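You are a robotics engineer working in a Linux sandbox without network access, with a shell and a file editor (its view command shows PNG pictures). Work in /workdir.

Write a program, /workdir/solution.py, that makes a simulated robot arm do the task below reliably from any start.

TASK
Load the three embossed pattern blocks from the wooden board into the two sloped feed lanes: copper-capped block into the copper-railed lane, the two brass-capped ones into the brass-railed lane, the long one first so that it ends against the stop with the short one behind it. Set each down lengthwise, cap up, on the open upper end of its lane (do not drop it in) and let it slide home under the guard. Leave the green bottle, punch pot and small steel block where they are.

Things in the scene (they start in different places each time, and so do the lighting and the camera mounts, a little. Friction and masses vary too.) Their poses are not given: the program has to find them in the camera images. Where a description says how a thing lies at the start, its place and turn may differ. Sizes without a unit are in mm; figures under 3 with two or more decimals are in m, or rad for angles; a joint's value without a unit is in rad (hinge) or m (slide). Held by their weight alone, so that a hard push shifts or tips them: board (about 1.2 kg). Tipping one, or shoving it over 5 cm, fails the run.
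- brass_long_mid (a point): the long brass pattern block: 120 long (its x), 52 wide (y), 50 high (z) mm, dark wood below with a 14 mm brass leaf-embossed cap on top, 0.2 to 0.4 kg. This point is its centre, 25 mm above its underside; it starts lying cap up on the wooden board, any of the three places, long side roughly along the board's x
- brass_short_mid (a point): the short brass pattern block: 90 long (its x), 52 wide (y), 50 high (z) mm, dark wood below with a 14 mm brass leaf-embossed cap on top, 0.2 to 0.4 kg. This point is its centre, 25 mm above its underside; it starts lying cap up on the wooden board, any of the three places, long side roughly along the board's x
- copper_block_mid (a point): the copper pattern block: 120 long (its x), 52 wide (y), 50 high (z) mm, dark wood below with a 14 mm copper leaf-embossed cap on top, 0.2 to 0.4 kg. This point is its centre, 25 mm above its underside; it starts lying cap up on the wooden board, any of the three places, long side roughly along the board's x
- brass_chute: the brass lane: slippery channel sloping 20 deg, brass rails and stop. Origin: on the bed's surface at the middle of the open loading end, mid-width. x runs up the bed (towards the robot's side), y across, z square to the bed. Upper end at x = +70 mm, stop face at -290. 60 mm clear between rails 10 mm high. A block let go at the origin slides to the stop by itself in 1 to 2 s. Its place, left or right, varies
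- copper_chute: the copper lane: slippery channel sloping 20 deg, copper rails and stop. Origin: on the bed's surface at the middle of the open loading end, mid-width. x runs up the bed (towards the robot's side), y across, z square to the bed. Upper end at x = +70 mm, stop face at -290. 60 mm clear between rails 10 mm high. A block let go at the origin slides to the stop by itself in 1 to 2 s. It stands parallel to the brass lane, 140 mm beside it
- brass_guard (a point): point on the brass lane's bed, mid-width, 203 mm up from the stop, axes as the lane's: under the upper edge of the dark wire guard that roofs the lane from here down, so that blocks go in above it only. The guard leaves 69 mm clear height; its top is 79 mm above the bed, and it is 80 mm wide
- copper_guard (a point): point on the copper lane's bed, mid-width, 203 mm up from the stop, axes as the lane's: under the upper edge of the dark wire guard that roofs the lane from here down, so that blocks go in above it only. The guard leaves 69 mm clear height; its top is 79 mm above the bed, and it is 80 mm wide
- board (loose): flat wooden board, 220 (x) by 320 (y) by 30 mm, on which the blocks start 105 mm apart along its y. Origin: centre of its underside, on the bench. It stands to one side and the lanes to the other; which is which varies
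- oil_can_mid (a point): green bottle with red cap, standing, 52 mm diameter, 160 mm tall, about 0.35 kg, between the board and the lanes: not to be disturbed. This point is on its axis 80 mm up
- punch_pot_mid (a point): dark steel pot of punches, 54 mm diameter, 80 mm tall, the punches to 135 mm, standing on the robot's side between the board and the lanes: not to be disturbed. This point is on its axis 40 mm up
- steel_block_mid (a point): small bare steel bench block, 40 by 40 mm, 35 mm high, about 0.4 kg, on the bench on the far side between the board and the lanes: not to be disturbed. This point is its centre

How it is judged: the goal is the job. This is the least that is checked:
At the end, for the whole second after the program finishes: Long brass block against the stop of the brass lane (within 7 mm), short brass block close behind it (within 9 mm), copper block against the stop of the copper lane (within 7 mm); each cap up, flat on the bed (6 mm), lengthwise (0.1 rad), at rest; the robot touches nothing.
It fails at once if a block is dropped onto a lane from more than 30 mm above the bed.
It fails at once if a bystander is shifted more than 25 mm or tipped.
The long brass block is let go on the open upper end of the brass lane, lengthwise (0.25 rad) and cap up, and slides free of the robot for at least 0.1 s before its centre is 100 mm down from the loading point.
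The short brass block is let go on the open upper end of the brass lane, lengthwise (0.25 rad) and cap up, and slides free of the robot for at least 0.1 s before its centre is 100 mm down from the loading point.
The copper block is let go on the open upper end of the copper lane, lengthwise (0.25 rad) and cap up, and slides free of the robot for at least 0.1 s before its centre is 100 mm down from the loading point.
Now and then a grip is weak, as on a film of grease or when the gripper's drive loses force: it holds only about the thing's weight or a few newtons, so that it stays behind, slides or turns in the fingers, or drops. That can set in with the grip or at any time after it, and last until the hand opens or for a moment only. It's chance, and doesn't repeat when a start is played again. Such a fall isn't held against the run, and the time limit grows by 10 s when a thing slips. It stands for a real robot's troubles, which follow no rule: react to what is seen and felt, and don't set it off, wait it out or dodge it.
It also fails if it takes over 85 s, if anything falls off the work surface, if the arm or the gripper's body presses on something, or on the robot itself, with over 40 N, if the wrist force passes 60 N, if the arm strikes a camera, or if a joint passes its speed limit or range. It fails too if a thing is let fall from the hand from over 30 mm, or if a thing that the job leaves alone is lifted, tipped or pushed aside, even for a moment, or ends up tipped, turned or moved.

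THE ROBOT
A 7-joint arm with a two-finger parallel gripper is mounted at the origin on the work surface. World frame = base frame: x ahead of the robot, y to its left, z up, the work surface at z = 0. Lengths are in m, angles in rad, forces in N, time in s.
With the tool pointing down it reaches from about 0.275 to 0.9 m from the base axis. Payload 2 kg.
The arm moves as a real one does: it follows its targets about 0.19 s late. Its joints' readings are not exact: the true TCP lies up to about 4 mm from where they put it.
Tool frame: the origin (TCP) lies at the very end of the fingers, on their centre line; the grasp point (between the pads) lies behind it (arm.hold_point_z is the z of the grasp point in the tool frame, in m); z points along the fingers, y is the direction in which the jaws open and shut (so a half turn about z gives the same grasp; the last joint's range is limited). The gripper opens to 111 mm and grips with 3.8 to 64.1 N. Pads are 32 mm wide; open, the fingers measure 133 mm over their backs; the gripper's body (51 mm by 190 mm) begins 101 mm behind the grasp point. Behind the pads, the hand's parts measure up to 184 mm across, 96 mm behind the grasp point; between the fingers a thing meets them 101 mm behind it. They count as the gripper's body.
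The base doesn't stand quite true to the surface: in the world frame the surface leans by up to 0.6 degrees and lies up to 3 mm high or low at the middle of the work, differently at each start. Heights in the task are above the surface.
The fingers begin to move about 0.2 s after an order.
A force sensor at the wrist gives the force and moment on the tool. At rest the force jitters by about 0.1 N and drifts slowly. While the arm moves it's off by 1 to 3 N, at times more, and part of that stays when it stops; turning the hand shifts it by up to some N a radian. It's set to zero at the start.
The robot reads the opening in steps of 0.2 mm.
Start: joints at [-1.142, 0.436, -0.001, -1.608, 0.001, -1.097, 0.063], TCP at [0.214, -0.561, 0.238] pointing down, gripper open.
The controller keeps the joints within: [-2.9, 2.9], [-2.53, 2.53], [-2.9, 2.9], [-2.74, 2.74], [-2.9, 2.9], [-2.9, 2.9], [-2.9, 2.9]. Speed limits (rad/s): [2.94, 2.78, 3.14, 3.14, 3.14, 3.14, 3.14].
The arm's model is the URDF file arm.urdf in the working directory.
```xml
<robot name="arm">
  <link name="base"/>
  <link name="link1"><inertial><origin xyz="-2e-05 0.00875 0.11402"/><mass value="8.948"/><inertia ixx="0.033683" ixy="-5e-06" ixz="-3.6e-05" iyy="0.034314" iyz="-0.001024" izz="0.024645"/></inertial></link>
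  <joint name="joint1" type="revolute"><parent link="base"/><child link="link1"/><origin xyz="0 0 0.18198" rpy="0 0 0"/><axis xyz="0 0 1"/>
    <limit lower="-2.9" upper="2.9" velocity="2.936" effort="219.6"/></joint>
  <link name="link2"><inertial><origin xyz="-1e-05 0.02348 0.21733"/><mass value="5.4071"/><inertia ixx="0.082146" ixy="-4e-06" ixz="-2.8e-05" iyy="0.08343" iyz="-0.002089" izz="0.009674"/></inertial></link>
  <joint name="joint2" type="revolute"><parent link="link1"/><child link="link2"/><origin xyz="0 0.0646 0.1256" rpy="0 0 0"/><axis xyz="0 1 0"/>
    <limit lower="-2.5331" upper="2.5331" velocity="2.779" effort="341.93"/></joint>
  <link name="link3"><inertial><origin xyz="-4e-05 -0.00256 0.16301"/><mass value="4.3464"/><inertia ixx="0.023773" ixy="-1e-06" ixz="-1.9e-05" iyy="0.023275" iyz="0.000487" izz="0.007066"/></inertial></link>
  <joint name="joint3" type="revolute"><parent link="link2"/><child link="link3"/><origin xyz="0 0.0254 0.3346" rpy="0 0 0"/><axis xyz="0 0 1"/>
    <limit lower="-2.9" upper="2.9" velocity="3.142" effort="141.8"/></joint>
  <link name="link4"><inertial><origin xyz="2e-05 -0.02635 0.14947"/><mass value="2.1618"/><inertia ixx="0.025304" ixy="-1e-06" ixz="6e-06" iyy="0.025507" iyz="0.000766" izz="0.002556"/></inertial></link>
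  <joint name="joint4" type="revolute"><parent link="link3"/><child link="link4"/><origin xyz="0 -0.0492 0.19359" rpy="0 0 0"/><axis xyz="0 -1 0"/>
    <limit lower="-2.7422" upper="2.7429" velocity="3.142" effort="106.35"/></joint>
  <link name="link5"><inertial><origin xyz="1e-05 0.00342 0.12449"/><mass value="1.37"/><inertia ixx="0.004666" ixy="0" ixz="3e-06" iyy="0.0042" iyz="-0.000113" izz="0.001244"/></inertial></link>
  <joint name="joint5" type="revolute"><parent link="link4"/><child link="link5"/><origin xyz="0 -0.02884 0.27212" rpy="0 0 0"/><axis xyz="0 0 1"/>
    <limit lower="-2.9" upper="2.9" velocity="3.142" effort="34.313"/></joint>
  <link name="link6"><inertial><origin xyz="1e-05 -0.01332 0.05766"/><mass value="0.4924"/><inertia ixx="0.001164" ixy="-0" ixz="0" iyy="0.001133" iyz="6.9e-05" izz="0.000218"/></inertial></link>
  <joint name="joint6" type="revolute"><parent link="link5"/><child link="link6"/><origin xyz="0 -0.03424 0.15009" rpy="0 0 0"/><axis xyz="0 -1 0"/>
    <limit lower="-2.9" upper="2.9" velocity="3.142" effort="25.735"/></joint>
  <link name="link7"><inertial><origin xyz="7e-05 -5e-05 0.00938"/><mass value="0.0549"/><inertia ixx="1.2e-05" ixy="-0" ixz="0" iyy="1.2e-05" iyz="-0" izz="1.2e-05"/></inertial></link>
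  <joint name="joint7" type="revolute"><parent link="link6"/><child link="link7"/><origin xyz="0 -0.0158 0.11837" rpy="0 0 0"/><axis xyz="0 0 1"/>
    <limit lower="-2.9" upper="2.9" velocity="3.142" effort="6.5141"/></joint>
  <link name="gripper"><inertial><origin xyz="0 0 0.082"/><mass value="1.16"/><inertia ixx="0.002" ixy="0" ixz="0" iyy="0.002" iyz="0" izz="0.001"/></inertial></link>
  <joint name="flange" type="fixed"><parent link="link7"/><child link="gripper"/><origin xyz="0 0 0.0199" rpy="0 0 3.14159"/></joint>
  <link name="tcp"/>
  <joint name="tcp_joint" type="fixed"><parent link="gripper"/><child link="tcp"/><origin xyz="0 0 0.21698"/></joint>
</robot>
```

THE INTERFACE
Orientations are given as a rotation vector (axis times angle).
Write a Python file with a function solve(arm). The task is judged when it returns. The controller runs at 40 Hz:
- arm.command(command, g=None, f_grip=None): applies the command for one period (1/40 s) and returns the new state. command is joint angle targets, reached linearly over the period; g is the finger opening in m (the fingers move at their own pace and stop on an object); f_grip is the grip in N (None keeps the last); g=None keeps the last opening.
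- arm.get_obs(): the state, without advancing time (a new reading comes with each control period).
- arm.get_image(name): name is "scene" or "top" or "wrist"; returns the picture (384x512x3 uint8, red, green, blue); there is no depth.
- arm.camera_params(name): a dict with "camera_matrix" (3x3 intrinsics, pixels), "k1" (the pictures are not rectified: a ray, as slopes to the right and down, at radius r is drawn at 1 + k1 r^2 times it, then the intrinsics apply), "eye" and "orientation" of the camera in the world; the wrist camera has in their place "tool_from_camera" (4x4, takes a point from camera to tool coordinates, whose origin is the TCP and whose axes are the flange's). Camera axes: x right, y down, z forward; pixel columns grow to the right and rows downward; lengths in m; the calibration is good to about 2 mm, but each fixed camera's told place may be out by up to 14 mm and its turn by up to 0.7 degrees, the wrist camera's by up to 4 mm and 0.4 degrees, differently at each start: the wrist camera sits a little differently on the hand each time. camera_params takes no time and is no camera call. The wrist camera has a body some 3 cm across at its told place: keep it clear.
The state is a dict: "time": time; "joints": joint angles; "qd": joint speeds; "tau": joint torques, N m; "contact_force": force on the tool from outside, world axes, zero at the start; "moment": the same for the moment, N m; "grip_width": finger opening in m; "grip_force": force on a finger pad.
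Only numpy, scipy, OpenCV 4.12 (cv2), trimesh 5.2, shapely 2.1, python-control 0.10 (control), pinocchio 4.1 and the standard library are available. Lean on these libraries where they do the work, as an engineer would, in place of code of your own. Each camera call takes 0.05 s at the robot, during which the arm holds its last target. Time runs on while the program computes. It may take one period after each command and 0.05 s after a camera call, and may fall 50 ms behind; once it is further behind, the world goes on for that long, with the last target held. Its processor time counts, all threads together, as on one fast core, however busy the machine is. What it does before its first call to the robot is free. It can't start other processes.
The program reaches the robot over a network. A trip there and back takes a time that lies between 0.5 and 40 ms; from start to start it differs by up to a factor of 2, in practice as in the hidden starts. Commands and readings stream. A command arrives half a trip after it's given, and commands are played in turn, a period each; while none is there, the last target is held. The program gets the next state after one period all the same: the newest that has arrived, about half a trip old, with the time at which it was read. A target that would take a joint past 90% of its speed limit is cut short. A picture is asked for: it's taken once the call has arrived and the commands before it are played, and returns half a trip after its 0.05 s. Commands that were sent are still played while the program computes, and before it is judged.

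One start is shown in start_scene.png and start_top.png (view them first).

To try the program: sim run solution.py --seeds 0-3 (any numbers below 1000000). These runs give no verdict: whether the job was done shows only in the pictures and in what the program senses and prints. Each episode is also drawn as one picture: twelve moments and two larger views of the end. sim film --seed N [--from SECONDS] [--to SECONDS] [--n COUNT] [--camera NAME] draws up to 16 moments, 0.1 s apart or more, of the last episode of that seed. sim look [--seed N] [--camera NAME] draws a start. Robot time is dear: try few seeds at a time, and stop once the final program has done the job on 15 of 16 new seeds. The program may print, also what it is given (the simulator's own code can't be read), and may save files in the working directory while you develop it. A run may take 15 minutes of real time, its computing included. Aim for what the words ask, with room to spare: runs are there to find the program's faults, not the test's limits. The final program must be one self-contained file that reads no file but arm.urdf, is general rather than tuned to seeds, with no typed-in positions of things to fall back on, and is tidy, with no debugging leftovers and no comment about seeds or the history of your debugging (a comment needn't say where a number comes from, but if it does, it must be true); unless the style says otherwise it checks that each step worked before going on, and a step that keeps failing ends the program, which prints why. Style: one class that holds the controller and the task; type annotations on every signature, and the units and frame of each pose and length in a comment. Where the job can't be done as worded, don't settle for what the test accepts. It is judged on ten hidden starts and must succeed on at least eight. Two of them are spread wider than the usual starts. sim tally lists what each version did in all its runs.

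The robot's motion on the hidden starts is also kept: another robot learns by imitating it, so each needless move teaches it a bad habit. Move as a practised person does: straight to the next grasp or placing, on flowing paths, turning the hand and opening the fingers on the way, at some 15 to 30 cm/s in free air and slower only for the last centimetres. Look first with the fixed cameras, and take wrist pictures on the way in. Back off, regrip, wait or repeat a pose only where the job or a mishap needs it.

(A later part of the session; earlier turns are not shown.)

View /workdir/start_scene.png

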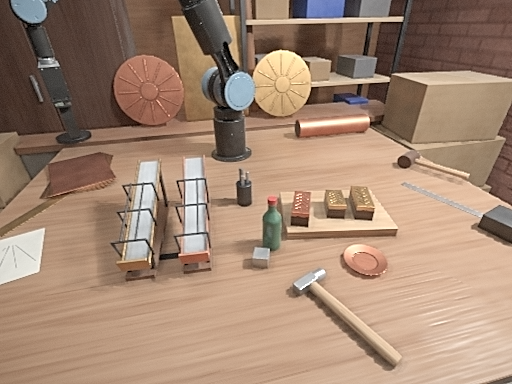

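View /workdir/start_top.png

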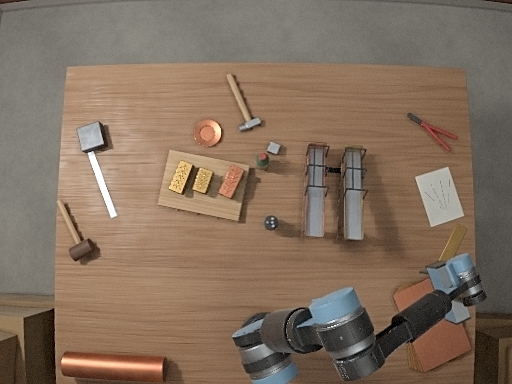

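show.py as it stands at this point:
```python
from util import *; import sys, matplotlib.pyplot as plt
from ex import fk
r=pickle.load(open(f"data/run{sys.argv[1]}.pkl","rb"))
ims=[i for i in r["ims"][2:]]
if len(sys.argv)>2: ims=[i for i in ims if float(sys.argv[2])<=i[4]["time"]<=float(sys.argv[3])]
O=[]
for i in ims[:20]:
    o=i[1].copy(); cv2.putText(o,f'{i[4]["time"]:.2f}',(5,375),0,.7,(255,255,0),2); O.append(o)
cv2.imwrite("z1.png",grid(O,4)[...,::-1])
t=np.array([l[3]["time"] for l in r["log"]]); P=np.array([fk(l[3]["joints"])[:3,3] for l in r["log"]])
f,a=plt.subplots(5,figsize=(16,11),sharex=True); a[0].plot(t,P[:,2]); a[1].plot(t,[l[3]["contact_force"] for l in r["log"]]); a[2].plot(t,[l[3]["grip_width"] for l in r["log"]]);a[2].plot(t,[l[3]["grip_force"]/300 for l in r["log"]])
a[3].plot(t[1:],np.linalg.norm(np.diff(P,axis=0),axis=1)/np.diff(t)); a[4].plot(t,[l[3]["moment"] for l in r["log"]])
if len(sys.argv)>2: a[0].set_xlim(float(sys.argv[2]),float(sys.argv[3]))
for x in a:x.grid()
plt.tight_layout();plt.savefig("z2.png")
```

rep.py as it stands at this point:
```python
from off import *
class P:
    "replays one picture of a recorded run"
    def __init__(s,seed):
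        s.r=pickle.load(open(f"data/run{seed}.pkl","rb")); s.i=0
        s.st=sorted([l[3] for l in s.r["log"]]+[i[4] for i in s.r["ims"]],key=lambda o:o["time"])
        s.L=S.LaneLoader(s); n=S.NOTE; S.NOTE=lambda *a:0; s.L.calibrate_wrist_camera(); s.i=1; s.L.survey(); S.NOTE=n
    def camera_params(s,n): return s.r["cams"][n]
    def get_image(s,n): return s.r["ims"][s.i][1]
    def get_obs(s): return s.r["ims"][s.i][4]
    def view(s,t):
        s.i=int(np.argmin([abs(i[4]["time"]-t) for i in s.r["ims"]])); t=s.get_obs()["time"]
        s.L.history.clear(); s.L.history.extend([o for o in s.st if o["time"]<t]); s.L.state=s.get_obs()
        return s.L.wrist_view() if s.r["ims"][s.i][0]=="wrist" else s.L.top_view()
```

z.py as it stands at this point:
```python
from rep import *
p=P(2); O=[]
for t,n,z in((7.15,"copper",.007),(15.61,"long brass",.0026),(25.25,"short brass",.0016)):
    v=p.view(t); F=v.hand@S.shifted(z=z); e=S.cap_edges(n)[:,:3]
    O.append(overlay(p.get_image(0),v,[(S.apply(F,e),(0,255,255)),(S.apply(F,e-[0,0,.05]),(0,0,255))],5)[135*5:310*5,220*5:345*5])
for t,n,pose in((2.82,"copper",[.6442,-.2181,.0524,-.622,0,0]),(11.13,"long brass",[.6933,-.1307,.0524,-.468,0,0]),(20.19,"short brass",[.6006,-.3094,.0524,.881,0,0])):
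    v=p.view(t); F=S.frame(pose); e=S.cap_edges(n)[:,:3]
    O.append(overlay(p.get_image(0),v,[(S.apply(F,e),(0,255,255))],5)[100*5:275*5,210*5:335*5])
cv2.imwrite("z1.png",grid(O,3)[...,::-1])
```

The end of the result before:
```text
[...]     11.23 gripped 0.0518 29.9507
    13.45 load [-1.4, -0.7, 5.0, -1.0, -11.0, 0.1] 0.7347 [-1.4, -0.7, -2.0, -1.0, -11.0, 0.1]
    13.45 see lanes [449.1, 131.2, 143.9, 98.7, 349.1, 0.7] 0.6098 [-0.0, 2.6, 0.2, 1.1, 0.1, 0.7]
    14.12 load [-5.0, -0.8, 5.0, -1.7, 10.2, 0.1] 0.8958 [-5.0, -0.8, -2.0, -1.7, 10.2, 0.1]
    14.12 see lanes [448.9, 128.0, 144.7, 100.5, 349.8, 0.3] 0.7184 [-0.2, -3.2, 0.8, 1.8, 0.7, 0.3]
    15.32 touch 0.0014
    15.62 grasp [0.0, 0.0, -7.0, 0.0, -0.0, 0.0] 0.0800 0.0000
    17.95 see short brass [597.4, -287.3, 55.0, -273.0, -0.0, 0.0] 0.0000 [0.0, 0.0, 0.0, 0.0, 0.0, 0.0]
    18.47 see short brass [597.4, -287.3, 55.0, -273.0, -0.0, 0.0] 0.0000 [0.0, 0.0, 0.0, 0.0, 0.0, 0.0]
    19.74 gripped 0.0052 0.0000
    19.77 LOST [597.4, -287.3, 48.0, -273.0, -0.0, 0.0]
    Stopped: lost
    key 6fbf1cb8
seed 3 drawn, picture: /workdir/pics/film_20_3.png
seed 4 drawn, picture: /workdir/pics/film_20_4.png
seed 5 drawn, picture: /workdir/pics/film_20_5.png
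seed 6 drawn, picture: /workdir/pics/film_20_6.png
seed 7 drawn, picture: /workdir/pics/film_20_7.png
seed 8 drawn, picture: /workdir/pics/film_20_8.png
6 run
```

```bash
cd /workdir; python3 show.py 4 11.5 13.5; cat > z.py <<'E'
from rep import *
O=[]
for s,t in((5,23.98),(6,21.09),(8,9.47),(7,7.12),(5,8.33),(8,6.46)):
    p=P(s); p.view(t); O.append(cv2.resize(p.get_image(0)[:310],None,fx=2,fy=2,interpolation=cv2.INTER_CUBIC))
cv2.imwrite("z1.png",grid(O,2)[...,::-1])
E
python3 z.py
```

View /workdir/z1.png

View /workdir/z2.png

```text
Traceback (most recent call last):
  File "/workdir/show.py", line 9, in <module>
    cv2.imwrite("z1.png",grid(O,4)[...,::-1])
                         ~~~~^^^^^
  File "/workdir/util.py", line 16, in grid
    return np.vstack([np.hstack(ims[i:i+n]) for i in range(0,len(ims),n)])
           ~~~~~~~~~^^^^^^^^^^^^^^^^^^^^^^^^^^^^^^^^^^^^^^^^^^^^^^^^^^^^^^
ValueError: need at least one array to concatenate
```

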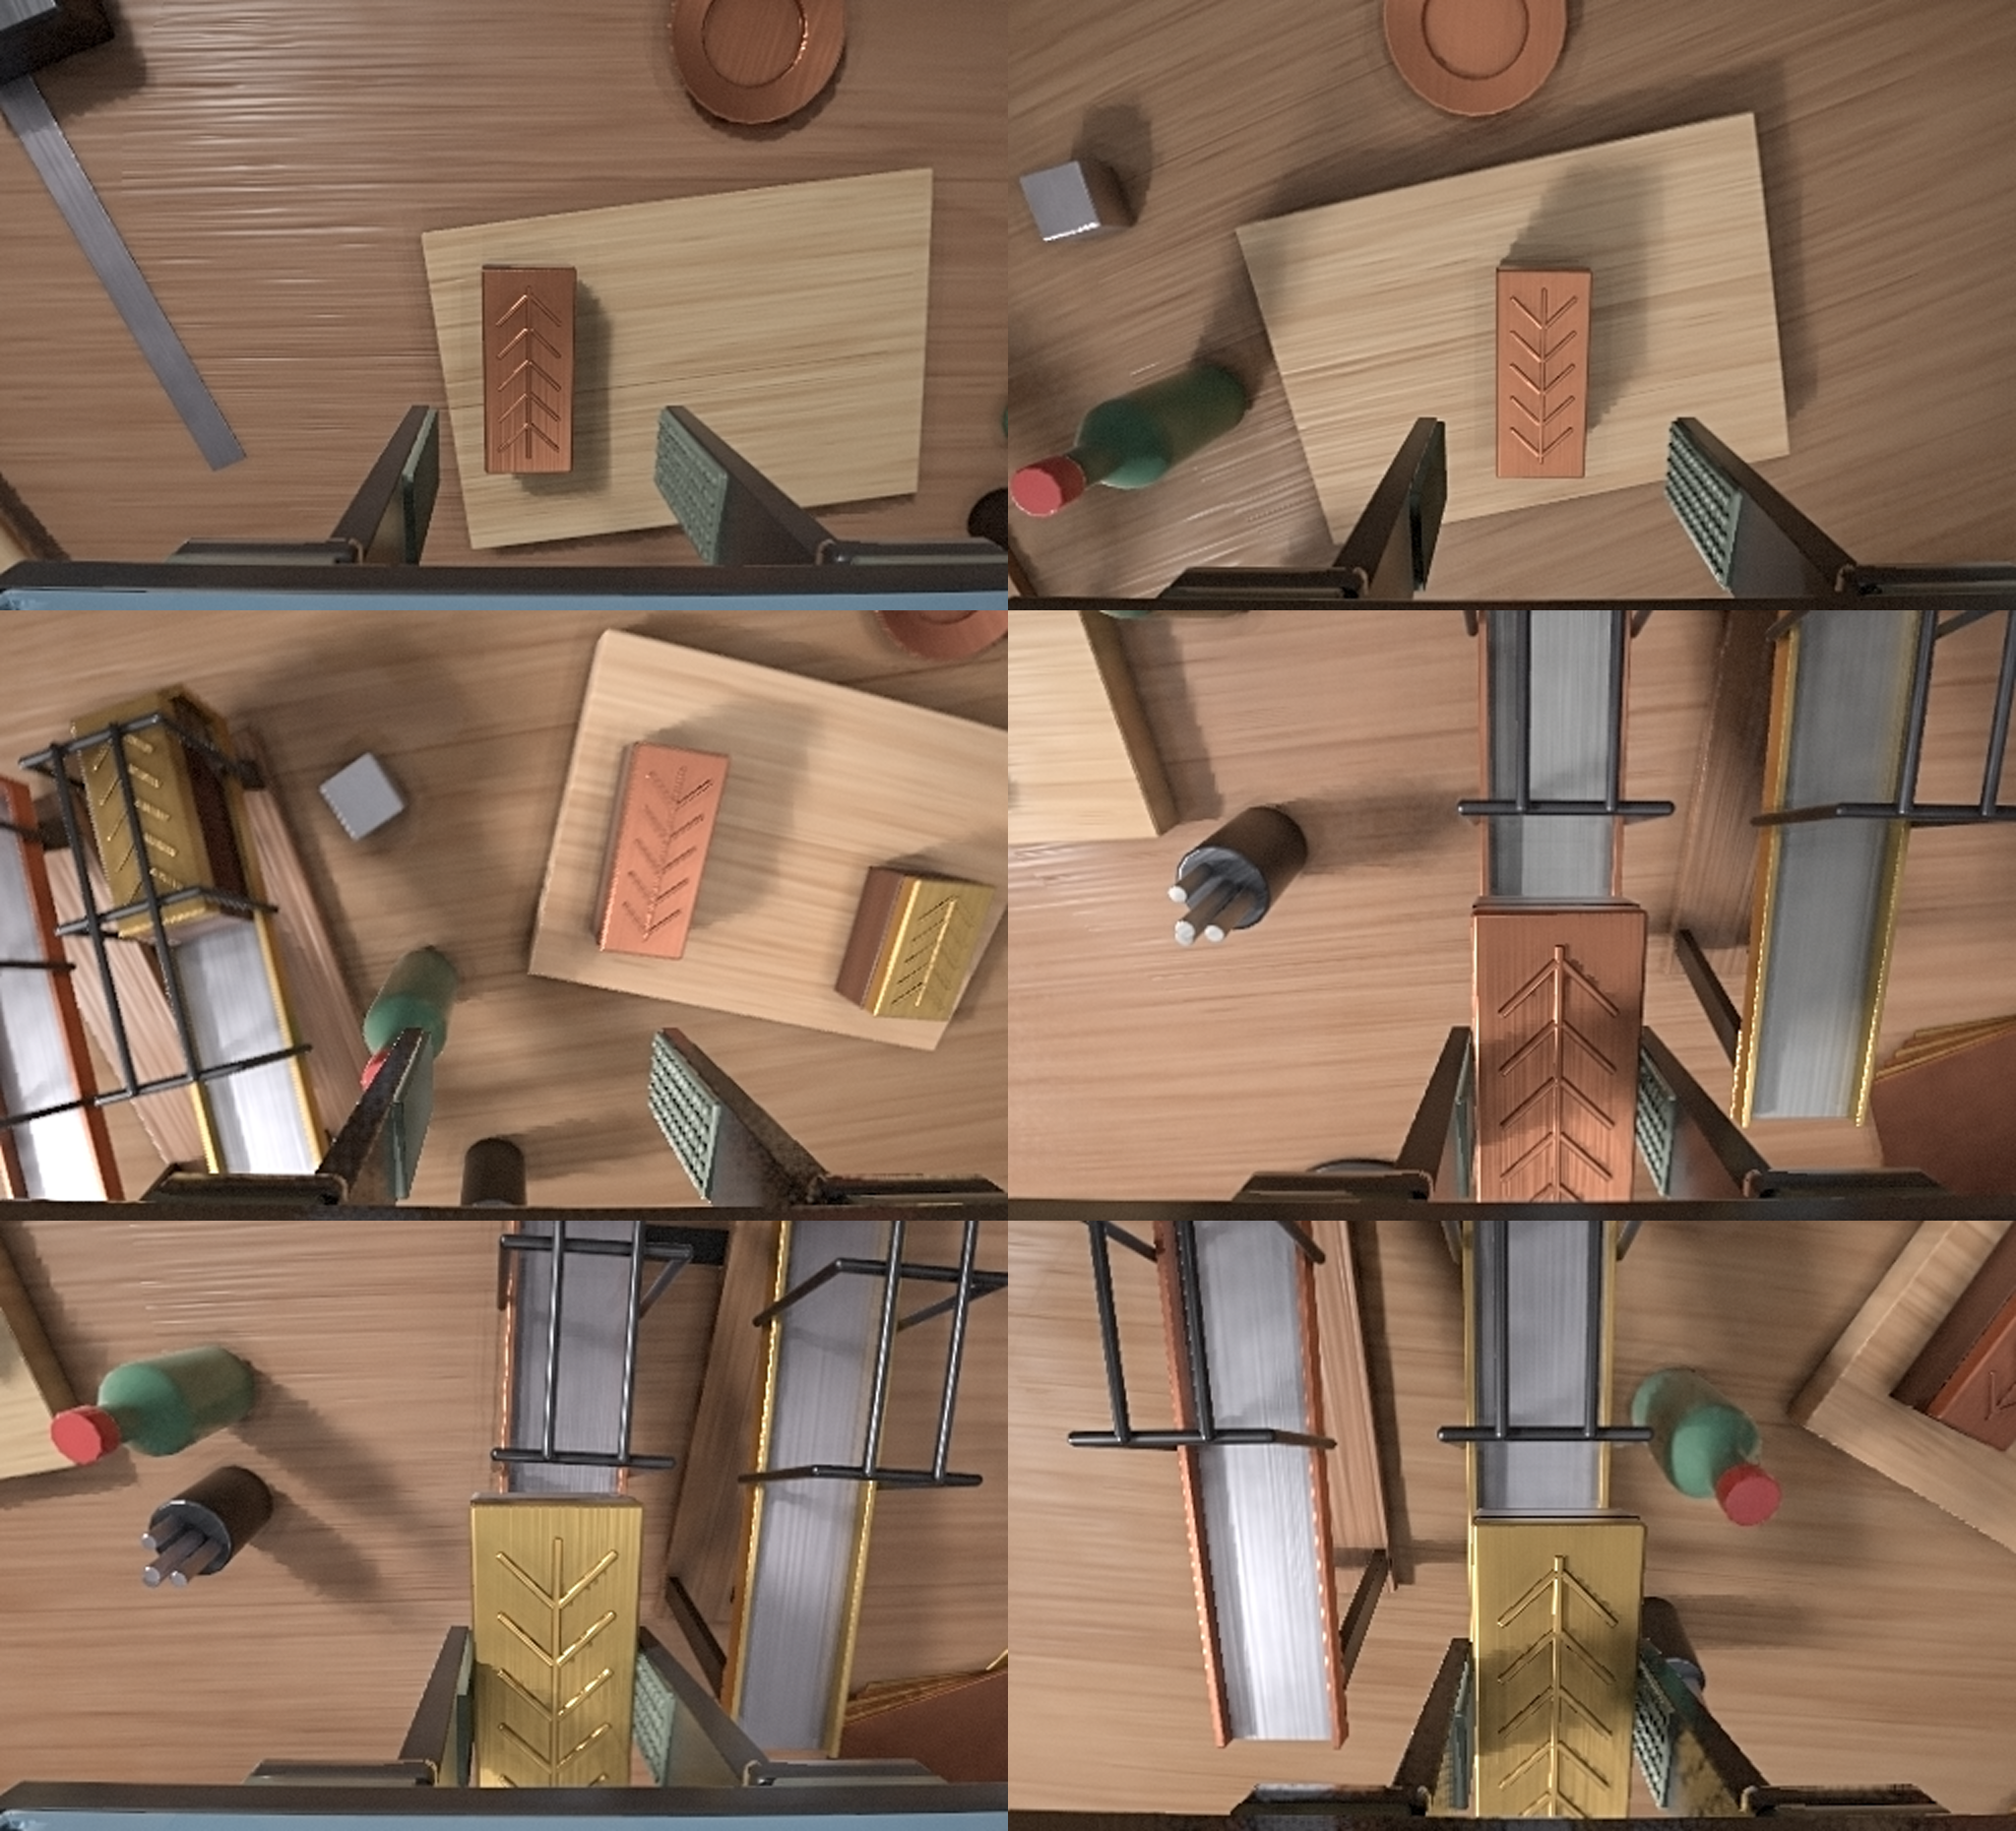

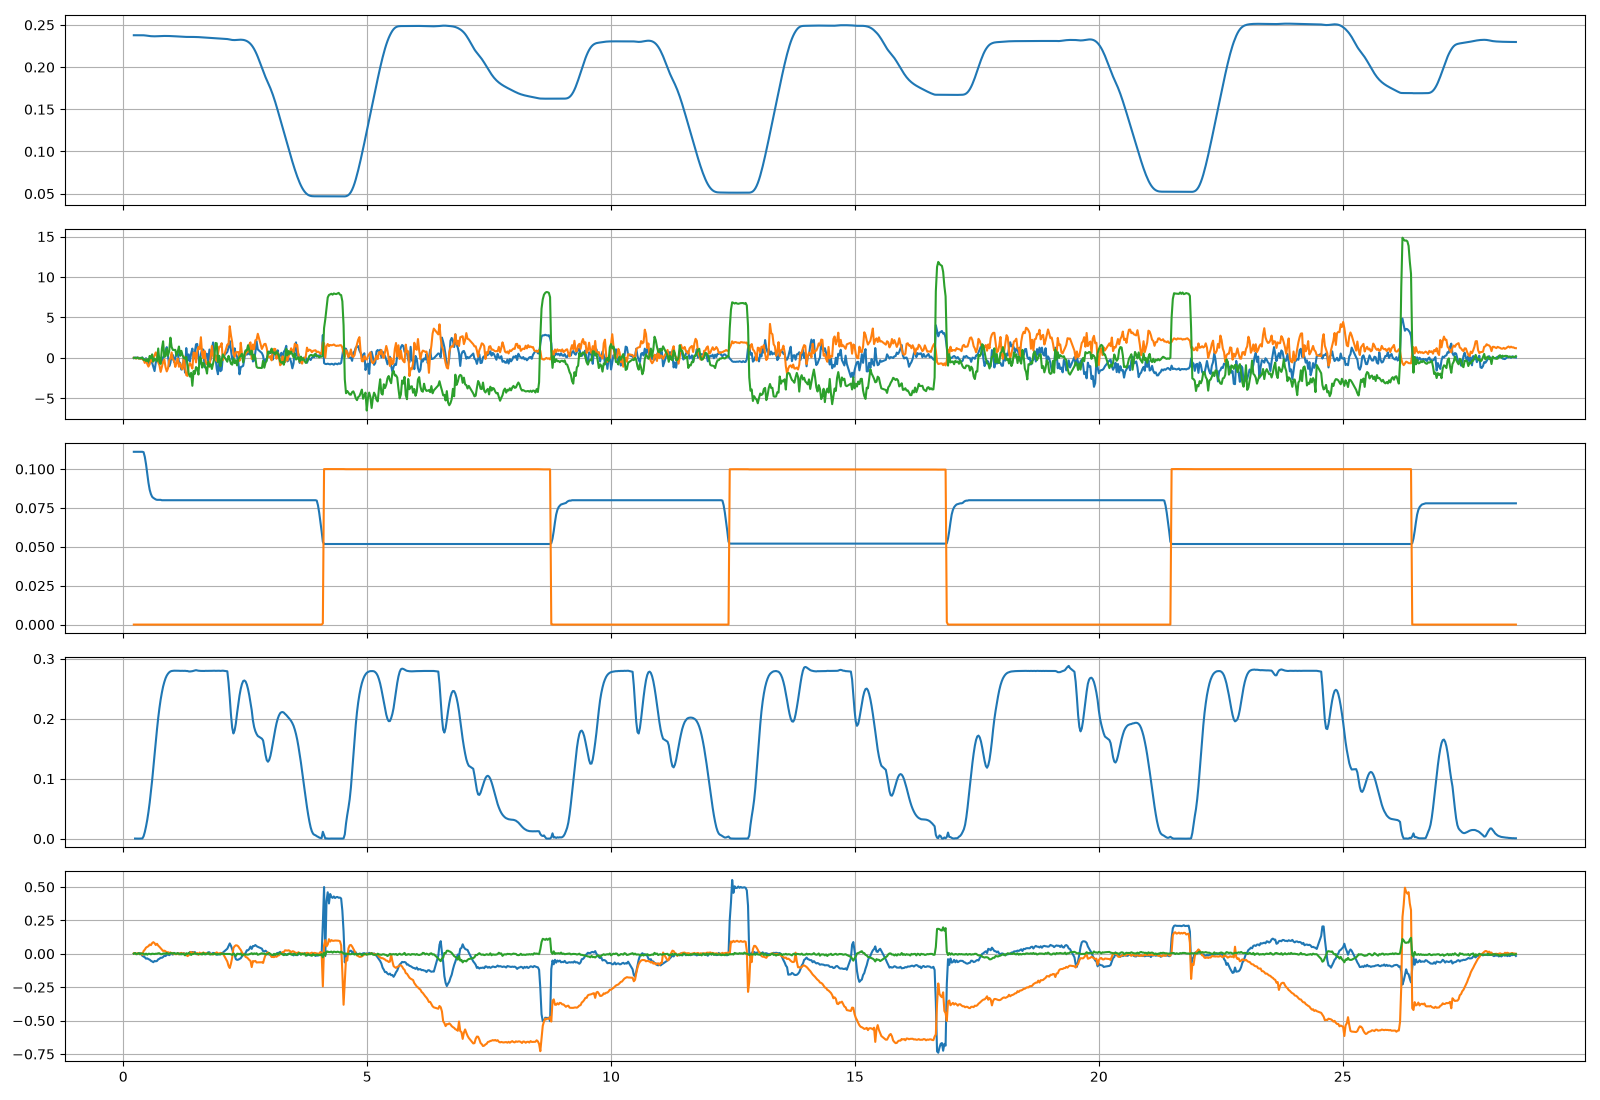

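```bash
cd /workdir; sed -i 's/^cv2.imwrite("z1.png",grid(O,4)/if O: cv2.imwrite("z1.png",grid(O,4)/' show.py; python3 show.py 4 11.5 13.5
cat > z.py <<'E'
from rep import *
from scipy.ndimage import gaussian_filter1d as gf
C={"old":lambda m:(lambda s:s@np.float32([0,1,-1.25] if m=="brass" else [1,-1.15,0])+.1*abs(s[...,1])),
"pure":lambda m:(lambda s:s@np.float32([0,1,-1] if m=="brass" else [1,-1,0])),
"blur":lambda m:(lambda s:1.5*gf(s@np.float32([0,1,-1.25] if m=="brass" else [1,-1.2,0]),1.2,axis=1)),
"blur2":lambda m:(lambda s:1.5*gf(s@np.float32([0,1,-1.15] if m=="brass" else [1,-1.1,0]),1.2,axis=1)),
}
R={k:[] for k in C};H={k:[] for k in C}
for s in range(2,9):
    p=P(s); last=None
    for n in p.r["notes"]:
        if n[1].startswith("see ") and n[1]!="see lanes" and n[3]>0:
            nm=n[1][4:]; last=nm; v=p.view(n[0])
            for k in C:
                q,a=S.fit_edges(v,S.cap_edges(nm),lambda t:v.from_world@S.frame(t),n[2]+[.004,-.004,0,.05,0,0],np.array([.006,.006,.0005,.06,.002,.002]),C[k](S.BLOCKS[nm][0]),(9,4,2))
                R[k].append((a,*(q-n[2])[[0,1,3]]*1000))
        if n[1]=="load":
            v=p.view(n[0]); v.clear=v.past_body; T=v.from_world@v.hand
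            for k in C:
                q,a=S.fit_edges(v,S.cap_edges(last),lambda t:T@S.frame(t),np.array([0,0,.007,0,0,0]),np.array([.005,.001,.005,.005,.1,.002]),C[k](S.BLOCKS[last][0]),(12,5,2))
                tc=[m[2] for m in p.r["notes"] if m[1]=="touch" and m[0]>n[0]][0]
                H[k].append((a,q[0]*1e3,q[1]*1e3,(q[2]-.007+tc)*1e3,q[4]*1e3))
for k in C:
    r=np.array(R[k]);h=np.array(H[k]);print(k,np.sort(r[:,0])[:5].round(2),r.mean(0).round(2),r.std(0).round(2),"|",np.sort(h[:,0])[:3].round(2),h.mean(0).round(2),h.std(0).round(2))
E
python3 z.py
```

View /workdir/z2.png

```text
old [0.28 0.42 0.47 0.51 0.53] [ 0.72  0.24 -0.15  4.47] [ 0.16  1.01  0.78 10.32] | [0.62 0.7  0.72] [ 0.86  0.53 -0.39 -0.1  14.24] [ 0.08  2.13  0.62  2.52 14.04]
pure [0.23 0.25 0.34 0.37 0.46] [0.69 0.29 1.01 3.13] [0.2  1.84 1.29 9.79] | [0.52 0.52 0.56] [ 0.74 -0.34  0.4  -0.13 18.34] [ 0.11  2.18  0.39  2.09 23.12]
blur [0.21 0.3  0.36 0.36 0.37] [ 0.55  0.73 -0.43  7.35] [ 0.16  1.55  0.83 14.27] | [0.52 0.54 0.54] [ 0.74  0.4  -0.34  0.28 12.81] [ 0.12  1.84  0.63  2.69 19.19]
blur2 [0.   0.2  0.28 0.32 0.33] [0.51 0.56 0.05 4.14] [ 0.19  1.89  0.83 13.84] | [0.44 0.52 0.52] [ 0.72 -0.03 -0.14  0.15 10.66] [ 0.11  1.95  0.57  2.55 17.72]
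```

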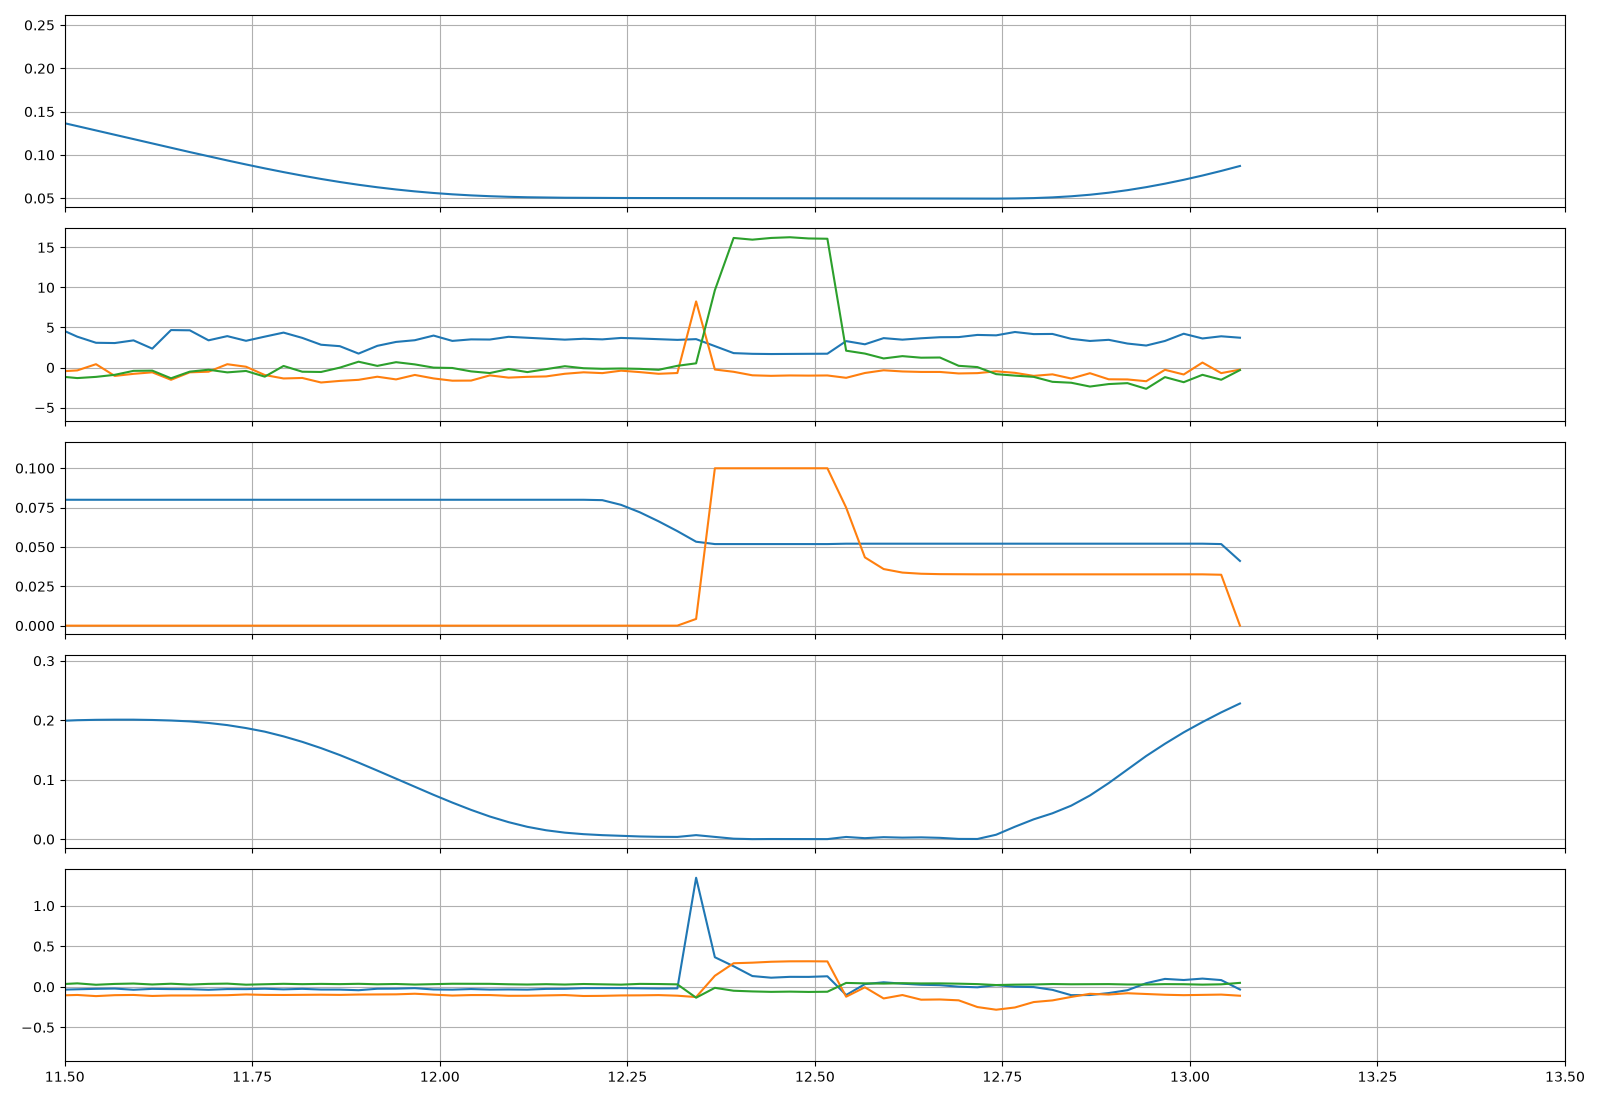

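```bash
cd /workdir; python3 - <<'E'
s=open("z.py").read()
a=s.index('C={'); b=s.index('R={')
s=s[:a]+'''def mk(kb,kc,w): return lambda m:(lambda s:s@np.float32([0,1,-kb] if m=="brass" else [1,-kc,0])+w*abs(s[...,1]))
C={str(a):mk(*a) for a in [(1.25,1.15,.1),(1.1,1.1,.2),(1.1,1.1,.4),(1.25,1.25,.3),(1.25,1.25,.6),(1,1,.3),(1.1,1.1,1)]}
'''+s[b:]
s=s.replace("S.cap_edges(nm),","S.cap_edges(nm)+np.eye(10)[9]*.3,")
open("z.py","w").write(s)
E
python3 z.py
```

```text
(1.25, 1.15, 0.1) [0.21 0.45 0.5  0.54 0.55] [ 0.75  0.39 -0.09  5.19] [0.16 1.11 0.92 8.66] | [0.62 0.7  0.72] [ 0.86  0.53 -0.39 -0.1  14.24] [ 0.08  2.13  0.62  2.52 14.04]
(1.1, 1.1, 0.2) [0.38 0.43 0.57 0.57 0.67] [0.8  0.09 1.05 5.9 ] [ 0.14  1.66  1.12 11.08] | [0.52 0.64 0.65] [ 0.79  0.05 -0.21 -0.35 25.82] [ 0.09  1.82  0.51  2.74 23.98]
(1.1, 1.1, 0.4) [0.49 0.63 0.67 0.72 0.75] [0.85 0.2  1.19 5.96] [ 0.1   1.85  1.21 11.65] | [0.66 0.69 0.7 ] [ 8.00e-01 -3.20e-01 -3.00e-02  2.60e-01  3.46e+01] [ 0.07  1.98  0.55  2.42 37.37]
(1.25, 1.25, 0.3) [0.38 0.5  0.53 0.61 0.62] [0.75 0.5  0.3  4.93] [ 0.13  1.71  1.39 17.13] | [0.6  0.64 0.67] [ 0.81  0.67 -0.43 -0.12 22.79] [ 0.08  1.9   0.59  2.56 21.48]
(1.25, 1.25, 0.6) [0.59 0.62 0.67 0.69 0.74] [0.84 0.27 0.98 6.02] [ 0.09  2.01  1.17 10.56] | [0.54 0.6  0.73] [ 0.8   0.45 -0.33 -0.29 26.59] [ 0.08  2.13  0.57  3.21 35.37]
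(1, 1, 0.3) [0.53 0.57 0.59 0.74 0.79] [ 0.87 -0.06  1.37  4.86] [ 0.11  1.93  1.17 10.03] | [0.54 0.58 0.67] [ 0.82 -0.19  0.3  -0.23 13.57] [ 0.1   2.58  0.39  2.04 41.83]
(1.1, 1.1, 1) [0.66 0.7  0.7  0.78 0.78] [0.88 0.29 1.25 4.51] [ 0.08  1.97  1.2  11.05] | [0.65 0.68 0.68] [ 0.83 -0.11  0.13  0.57 26.3 ] [ 0.07  2.62  0.55  2.45 44.44]
```

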